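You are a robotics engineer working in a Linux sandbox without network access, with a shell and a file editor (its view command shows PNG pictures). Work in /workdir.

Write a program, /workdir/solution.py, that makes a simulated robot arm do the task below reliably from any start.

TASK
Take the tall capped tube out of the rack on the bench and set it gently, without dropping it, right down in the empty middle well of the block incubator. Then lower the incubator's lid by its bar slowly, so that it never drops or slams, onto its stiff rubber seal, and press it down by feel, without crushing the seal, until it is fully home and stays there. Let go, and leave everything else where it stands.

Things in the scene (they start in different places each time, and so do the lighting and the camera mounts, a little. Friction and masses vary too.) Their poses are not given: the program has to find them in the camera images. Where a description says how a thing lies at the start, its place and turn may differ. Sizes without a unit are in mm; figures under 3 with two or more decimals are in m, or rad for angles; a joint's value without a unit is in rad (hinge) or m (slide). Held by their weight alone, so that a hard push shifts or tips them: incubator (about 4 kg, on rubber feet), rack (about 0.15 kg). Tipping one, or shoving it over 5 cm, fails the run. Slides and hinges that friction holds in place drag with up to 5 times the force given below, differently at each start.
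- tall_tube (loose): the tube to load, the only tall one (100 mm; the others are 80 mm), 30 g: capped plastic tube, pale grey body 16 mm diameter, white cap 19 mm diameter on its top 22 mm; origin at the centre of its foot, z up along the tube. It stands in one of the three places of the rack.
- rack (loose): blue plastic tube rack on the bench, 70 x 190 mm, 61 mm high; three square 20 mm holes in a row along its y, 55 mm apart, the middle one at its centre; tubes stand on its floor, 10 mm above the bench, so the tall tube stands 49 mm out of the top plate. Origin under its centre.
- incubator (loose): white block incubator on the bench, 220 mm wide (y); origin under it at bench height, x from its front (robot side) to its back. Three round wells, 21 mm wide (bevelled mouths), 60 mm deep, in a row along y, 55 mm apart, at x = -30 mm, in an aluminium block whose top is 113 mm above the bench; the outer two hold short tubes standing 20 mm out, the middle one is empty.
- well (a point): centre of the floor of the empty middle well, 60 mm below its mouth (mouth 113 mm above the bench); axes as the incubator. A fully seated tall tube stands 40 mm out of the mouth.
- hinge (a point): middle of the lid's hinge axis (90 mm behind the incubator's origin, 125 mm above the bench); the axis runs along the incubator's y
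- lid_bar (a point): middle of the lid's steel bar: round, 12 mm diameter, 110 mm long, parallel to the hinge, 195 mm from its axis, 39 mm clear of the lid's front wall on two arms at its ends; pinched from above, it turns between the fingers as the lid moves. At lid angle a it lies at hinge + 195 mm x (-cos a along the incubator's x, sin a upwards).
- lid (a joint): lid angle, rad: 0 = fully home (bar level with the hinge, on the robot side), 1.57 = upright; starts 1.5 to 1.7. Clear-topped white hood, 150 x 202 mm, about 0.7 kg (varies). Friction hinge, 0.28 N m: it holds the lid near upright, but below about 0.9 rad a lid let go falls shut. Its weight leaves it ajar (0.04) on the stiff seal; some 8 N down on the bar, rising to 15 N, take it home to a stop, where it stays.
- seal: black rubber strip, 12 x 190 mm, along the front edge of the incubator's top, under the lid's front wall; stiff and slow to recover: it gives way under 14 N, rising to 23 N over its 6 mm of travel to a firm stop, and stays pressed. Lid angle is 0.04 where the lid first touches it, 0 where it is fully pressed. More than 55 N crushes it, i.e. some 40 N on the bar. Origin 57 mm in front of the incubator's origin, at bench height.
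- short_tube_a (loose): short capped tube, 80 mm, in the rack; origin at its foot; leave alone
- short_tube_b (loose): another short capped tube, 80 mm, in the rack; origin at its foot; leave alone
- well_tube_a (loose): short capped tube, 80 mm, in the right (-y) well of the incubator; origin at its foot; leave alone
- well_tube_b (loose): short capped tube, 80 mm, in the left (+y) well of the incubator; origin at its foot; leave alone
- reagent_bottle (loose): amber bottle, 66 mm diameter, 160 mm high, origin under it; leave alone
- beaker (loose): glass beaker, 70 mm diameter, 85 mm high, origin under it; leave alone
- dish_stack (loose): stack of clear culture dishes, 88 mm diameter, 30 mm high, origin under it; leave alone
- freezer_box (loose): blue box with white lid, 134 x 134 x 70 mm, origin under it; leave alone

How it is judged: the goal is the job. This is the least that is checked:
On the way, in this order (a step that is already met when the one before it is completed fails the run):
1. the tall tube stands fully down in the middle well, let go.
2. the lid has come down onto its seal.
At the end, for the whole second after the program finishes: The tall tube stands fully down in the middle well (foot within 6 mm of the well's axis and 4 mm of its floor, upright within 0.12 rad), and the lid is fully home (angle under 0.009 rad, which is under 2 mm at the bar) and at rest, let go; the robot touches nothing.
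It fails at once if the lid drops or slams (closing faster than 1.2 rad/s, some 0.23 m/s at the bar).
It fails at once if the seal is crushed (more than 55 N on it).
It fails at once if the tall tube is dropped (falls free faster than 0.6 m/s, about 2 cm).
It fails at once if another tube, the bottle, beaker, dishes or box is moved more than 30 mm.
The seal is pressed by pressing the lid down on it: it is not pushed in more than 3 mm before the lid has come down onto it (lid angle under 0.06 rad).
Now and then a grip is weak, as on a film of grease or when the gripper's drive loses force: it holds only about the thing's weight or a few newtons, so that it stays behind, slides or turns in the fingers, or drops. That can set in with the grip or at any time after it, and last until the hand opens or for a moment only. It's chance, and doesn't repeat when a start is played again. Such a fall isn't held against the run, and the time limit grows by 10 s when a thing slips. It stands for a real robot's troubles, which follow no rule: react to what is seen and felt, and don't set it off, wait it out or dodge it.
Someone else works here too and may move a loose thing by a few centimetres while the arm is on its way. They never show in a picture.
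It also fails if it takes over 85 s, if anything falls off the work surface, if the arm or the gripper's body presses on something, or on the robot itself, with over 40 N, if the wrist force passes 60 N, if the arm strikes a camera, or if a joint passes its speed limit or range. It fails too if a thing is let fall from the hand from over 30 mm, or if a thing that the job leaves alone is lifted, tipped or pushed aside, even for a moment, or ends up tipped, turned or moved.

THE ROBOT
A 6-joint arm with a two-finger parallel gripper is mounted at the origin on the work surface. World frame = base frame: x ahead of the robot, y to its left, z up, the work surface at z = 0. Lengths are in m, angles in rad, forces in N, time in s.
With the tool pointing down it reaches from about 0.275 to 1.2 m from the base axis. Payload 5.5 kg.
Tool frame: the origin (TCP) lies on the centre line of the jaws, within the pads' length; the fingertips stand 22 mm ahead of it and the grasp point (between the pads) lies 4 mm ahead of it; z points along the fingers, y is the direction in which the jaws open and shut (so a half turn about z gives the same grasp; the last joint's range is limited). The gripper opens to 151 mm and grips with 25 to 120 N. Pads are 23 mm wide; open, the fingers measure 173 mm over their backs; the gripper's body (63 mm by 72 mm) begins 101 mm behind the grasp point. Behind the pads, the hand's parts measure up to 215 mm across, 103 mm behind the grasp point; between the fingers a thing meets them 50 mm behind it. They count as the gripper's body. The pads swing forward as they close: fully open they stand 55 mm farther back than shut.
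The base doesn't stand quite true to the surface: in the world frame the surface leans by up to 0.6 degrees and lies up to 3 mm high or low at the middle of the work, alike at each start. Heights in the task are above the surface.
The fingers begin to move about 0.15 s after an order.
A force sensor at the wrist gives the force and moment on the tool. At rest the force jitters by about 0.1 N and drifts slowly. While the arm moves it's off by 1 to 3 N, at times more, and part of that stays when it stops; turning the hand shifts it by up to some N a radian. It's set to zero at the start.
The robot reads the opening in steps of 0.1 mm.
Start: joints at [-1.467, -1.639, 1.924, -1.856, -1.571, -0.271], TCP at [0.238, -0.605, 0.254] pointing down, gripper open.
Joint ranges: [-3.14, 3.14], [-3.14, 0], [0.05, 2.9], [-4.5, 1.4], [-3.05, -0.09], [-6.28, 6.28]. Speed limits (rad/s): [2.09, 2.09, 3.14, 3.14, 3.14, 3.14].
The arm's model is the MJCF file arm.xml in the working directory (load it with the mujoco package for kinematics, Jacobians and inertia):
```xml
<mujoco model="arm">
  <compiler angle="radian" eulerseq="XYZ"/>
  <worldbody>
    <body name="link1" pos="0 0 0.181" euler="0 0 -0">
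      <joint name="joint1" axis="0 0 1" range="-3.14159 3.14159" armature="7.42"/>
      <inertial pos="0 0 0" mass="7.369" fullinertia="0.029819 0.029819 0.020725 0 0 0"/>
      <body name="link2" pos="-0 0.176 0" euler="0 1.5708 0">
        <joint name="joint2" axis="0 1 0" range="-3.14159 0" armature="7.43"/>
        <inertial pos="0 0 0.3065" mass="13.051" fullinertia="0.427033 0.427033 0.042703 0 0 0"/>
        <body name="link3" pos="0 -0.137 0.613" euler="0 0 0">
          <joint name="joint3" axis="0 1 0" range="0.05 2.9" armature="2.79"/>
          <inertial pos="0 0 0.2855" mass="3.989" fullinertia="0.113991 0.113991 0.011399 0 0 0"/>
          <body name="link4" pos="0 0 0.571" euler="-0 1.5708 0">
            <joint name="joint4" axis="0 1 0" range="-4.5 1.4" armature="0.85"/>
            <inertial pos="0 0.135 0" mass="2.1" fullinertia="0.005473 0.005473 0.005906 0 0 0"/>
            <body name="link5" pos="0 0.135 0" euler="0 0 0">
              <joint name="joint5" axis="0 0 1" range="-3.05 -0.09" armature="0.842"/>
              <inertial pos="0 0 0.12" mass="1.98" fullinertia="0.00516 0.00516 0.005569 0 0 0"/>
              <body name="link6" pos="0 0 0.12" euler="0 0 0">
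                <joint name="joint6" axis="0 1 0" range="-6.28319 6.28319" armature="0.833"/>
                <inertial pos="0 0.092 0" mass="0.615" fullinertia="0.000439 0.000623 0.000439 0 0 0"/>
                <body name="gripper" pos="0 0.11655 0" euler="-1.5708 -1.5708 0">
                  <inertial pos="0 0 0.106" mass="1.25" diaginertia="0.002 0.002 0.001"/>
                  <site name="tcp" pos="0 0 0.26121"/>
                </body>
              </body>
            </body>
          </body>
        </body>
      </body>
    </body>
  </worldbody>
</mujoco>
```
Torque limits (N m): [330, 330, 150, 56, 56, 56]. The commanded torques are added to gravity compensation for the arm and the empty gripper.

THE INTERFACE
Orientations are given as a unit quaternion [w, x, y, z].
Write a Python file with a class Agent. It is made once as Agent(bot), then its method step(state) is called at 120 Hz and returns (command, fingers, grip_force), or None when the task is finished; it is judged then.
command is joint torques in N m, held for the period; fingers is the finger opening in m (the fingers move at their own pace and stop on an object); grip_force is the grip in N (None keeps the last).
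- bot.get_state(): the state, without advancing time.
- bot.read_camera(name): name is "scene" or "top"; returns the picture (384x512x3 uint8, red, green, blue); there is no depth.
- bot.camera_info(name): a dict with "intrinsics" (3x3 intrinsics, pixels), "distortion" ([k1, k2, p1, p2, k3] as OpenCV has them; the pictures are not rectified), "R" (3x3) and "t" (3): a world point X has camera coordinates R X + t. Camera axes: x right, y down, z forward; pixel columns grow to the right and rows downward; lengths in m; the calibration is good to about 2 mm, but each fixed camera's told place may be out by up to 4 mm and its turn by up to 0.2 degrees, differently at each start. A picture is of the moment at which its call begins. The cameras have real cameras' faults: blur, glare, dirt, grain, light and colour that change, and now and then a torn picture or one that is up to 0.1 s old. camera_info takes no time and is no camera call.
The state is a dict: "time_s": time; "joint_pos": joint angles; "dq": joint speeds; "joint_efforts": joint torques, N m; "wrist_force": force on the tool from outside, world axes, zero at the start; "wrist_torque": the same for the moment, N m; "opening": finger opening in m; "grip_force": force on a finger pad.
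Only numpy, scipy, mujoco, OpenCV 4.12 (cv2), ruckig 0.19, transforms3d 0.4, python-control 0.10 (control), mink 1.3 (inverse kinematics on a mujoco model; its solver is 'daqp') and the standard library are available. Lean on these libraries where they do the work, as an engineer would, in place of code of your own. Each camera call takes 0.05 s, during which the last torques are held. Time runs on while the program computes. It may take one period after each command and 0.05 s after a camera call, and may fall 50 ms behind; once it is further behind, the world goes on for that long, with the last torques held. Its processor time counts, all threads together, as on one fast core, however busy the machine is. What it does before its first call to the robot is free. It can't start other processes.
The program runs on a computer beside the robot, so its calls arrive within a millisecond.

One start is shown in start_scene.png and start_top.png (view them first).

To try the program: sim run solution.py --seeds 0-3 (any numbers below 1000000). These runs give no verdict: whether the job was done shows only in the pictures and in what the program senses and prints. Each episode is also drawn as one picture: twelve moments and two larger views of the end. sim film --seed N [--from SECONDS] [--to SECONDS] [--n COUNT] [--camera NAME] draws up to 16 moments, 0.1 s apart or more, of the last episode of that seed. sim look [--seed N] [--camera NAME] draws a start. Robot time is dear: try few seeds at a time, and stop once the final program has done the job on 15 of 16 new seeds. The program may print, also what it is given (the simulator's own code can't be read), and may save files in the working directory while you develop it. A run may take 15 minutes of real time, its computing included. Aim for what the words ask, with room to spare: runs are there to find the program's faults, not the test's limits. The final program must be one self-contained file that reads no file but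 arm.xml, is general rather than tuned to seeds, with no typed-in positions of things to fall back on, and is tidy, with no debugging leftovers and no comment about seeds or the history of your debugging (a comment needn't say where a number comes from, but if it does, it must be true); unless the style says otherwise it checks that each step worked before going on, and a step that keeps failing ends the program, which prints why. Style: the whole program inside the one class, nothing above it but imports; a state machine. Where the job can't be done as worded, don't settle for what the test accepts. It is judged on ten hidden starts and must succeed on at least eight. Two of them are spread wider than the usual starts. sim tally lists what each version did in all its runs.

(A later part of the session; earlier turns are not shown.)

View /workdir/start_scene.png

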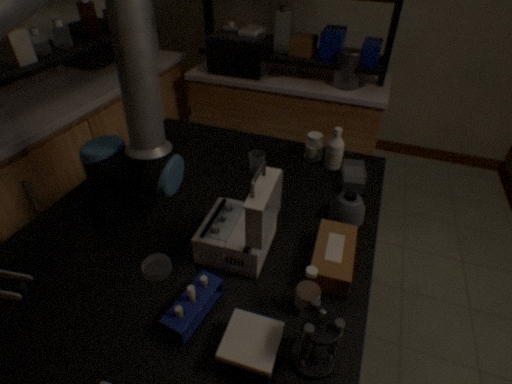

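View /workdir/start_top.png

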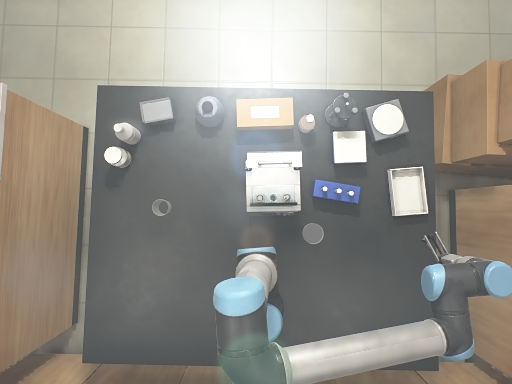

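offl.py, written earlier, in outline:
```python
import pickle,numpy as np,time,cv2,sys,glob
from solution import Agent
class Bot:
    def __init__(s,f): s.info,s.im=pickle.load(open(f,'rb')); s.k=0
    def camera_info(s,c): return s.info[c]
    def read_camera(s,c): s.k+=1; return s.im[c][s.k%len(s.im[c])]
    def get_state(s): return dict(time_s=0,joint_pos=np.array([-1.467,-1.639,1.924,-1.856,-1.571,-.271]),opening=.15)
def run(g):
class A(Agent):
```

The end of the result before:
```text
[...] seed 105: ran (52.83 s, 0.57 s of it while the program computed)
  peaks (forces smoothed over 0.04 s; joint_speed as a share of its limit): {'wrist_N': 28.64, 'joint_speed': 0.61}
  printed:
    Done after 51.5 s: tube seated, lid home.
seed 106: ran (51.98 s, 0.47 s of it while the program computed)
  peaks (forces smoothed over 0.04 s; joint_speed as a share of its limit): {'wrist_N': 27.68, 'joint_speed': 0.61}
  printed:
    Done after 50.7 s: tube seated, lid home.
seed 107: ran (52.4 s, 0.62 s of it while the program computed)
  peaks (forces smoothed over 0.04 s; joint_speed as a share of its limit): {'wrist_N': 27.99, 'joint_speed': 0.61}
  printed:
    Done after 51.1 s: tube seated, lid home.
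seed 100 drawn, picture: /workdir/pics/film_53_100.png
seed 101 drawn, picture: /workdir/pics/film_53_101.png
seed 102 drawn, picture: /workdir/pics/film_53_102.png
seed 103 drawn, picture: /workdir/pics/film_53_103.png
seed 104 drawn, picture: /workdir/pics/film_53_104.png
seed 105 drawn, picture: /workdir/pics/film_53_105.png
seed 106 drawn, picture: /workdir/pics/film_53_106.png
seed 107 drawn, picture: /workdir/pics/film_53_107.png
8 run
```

```bash
cd /workdir; sim run solution.py --seeds 108-115 | grep -v drawn; cat > nudge.py <<'E'
from offl import *
for i in (12,21,22,24,25,26,27,28):
    b=Bot('data/s0.pkl'); D=pickle.load(open(f'data/r{i}.pkl','rb')); b.info=D['info']; pics=[(t,st,c,p.astype('f')) for t,st,c,p in D['pics']]
    a=Agent(b); a.pictures={c:p for t,st,c,p in pics[:2]}; p=[p for t,st,c,p in pics if st=='grip_bar'][0]
    print(i,[(run(a._locate(th)),(a._fit(th,'scene',a._gradients(p,th),a.seen[th],.02,.08)[0]-a.seen[th])*1e3)[1] for th in ('rack','incubator')])
T=[]
for s in range(100,116):
    im=cv2.imread(sorted(glob.glob(f'pics/film_*_{s}.png'))[-1]); T.append(cv2.resize(im[-350:-20,730:1090],(480,440),interpolation=cv2.INTER_CUBIC))
cv2.imwrite('m.png',np.vstack([np.hstack(T[j:j+4]) for j in range(0,16,4)]))
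E
python nudge.py; sim tally
```

View /workdir/m.png

```text
seed 108: ran (52.02 s, 0.5 s of it while the program computed)
  peaks (forces smoothed over 0.04 s; joint_speed as a share of its limit): {'wrist_N': 28.38, 'joint_speed': 0.62}
  printed:
    Done after 50.7 s: tube seated, lid home.
seed 109: ran (52.53 s, 0.46 s of it while the program computed)
  peaks (forces smoothed over 0.04 s; joint_speed as a share of its limit): {'wrist_N': 28.64, 'joint_speed': 0.6}
  printed:
    Done after 51.2 s: tube seated, lid home.
seed 110: ran (51.69 s, 0.54 s of it while the program computed)
  peaks (forces smoothed over 0.04 s; joint_speed as a share of its limit): {'wrist_N': 28.14, 'joint_speed': 0.61}
  printed:
    Done after 50.4 s: tube seated, lid home.
seed 111: ran (51.48 s, 0.53 s of it while the program computed)
  peaks (forces smoothed over 0.04 s; joint_speed as a share of its limit): {'wrist_N': 28.26, 'joint_speed': 0.62}
  printed:
    Done after 50.2 s: tube seated, lid home.
seed 112: ran (52.18 s, 0.54 s of it while the program computed)
  peaks (forces smoothed over 0.04 s; joint_speed as a share of its limit): {'wrist_N': 27.5, 'joint_speed': 0.6}
  printed:
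    Done after 50.9 s: tube seated, lid home.
seed 113: ran (52.19 s, 0.42 s of it while the program computed)
  peaks (forces smoothed over 0.04 s; joint_speed as a share of its limit): {'wrist_N': 28.63, 'joint_speed': 0.65}
  printed:
    Done after 50.9 s: tube seated, lid home.
seed 114: ran (52.67 s, 0.47 s of it while the program computed)
  peaks (forces smoothed over 0.04 s; joint_speed as a share of its limit): {'wrist_N': 28.76, 'joint_speed': 0.62}
  printed:
    Done after 51.4 s: tube seated, lid home.
seed 115: ran (51.78 s, 0.55 s of it while the program computed)
  peaks (forces smoothed over 0.04 s; joint_speed as a share of its limit): {'wrist_N': 28.23, 'joint_speed': 0.62}
  printed:
    Done after 50.5 s: tube seated, lid home.
8 run
12 [array([0.3, 0. , 0. , 3. ]), array([-0.3,  0.3,  0. ,  3. ])]
21 [array([ 0. , -0.6,  0. ,  6. ]), array([-0.4,  0. ,  0. ,  6. ])]
22 [array([-0.3,  0.6,  0. ,  0. ]), array([-0.6, -0.6,  0. ,  6. ])]
24 [array([  0.3,   0.3,   0. , -12. ]), array([ 0. , -0.6,  0. ,  6. ])]
25 [array([ 0.3,  0. ,  0. , -3. ]), array([-0.7, -0.4,  0. , 12. ])]
26 [array([ 0. ,  0.3,  0. , -3. ]), array([-0.3,  0. ,  0. ,  3. ])]
27 [array([ 0. , -0.3,  0. ,  6. ]), array([-0.3,  0.3,  0. ,  3. ])]
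28 [array([0., 0., 0., 0.]), array([-0.6, -0.3,  0. ,  6. ])]
version 1, cap.py: 12 runs, on seeds 0-11; peak wrist force 0 N, highest fall 0 mm, largest shift of a thing to be left alone 0 mm
version 2, exp1.py: 1 runs, on seeds 4; peak wrist force 2 N, highest fall 0 mm, largest shift of a thing to be left alone 0 mm
version 3, dev.py: 1 runs, on seeds 4; peak wrist force 8 N, highest fall 0 mm, largest shift of a thing to be left alone 0 mm
version 4, dev.py: 1 runs, on seeds 4; peak wrist force 18 N, highest fall 0 mm, largest shift of a thing to be left alone 0 mm
version 5, dev.py: 4 runs, on seeds 8-11; peak wrist force 27 N, highest fall 0 mm, largest shift of a thing to be left alone 0 mm
version 6, dev.py: 12 runs, on seeds 12-23; peak wrist force 29 N, highest fall 0 mm, largest shift of a thing to be left alone 0 mm
version 7, dev.py: 2 runs, on seeds 2-3; peak wrist force 10 N, highest fall 76 mm, largest shift of a thing to be left alone 0 mm
version 8, dev.py: 2 runs, on seeds 2-3; peak wrist force 28 N, highest fall 72 mm, largest shift of a thing to be left alone 0 mm
version 9, dev.py: 1 runs, on seeds 2; peak wrist force 8 N, highest fall 66 mm, largest shift of a thing to be left alone 0 mm
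version 10, dev.py: 1 runs, on seeds 2; peak wrist force 29 N, highest fall 62 mm, largest shift of a thing to be left alone 0 mm
version 11, dev.py: 8 runs, on seeds 12,21-22,24-28; peak wrist force 29 N, highest fall 0 mm, largest shift of a thing to be left alone 1 mm
version 12, solution.py as it stands: 16 runs, on seeds 100-115; peak wrist force 29 N, highest fall 0 mm, largest shift of a thing to be left alone 1 mm
```

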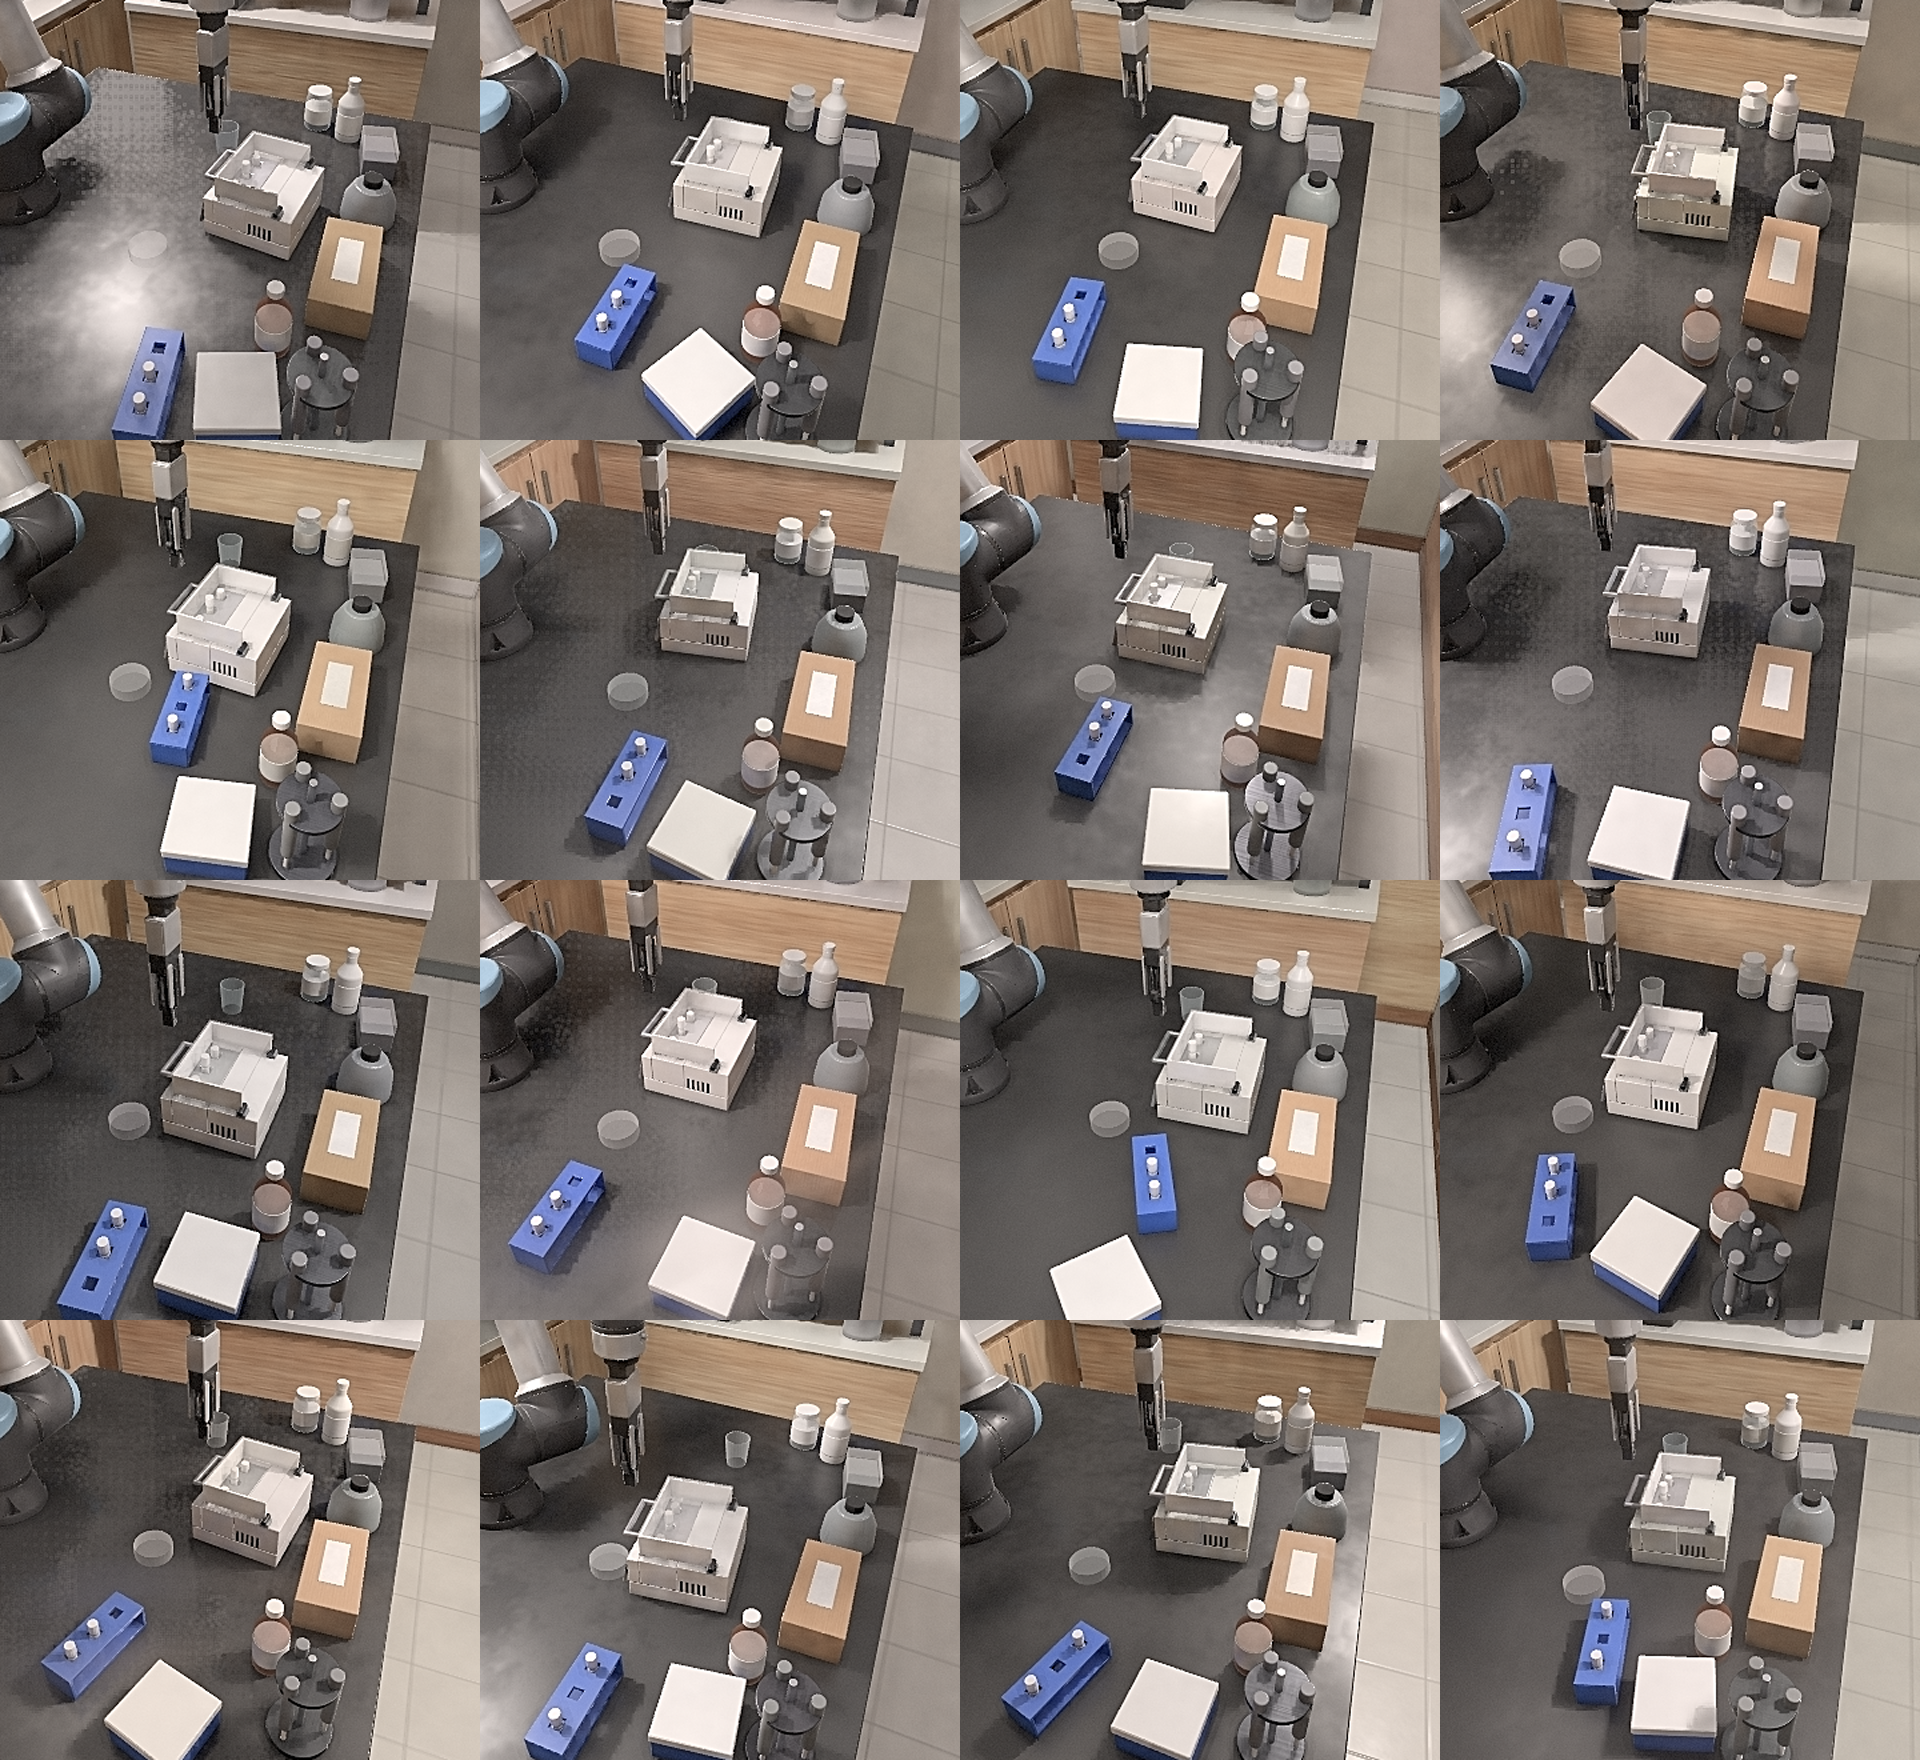

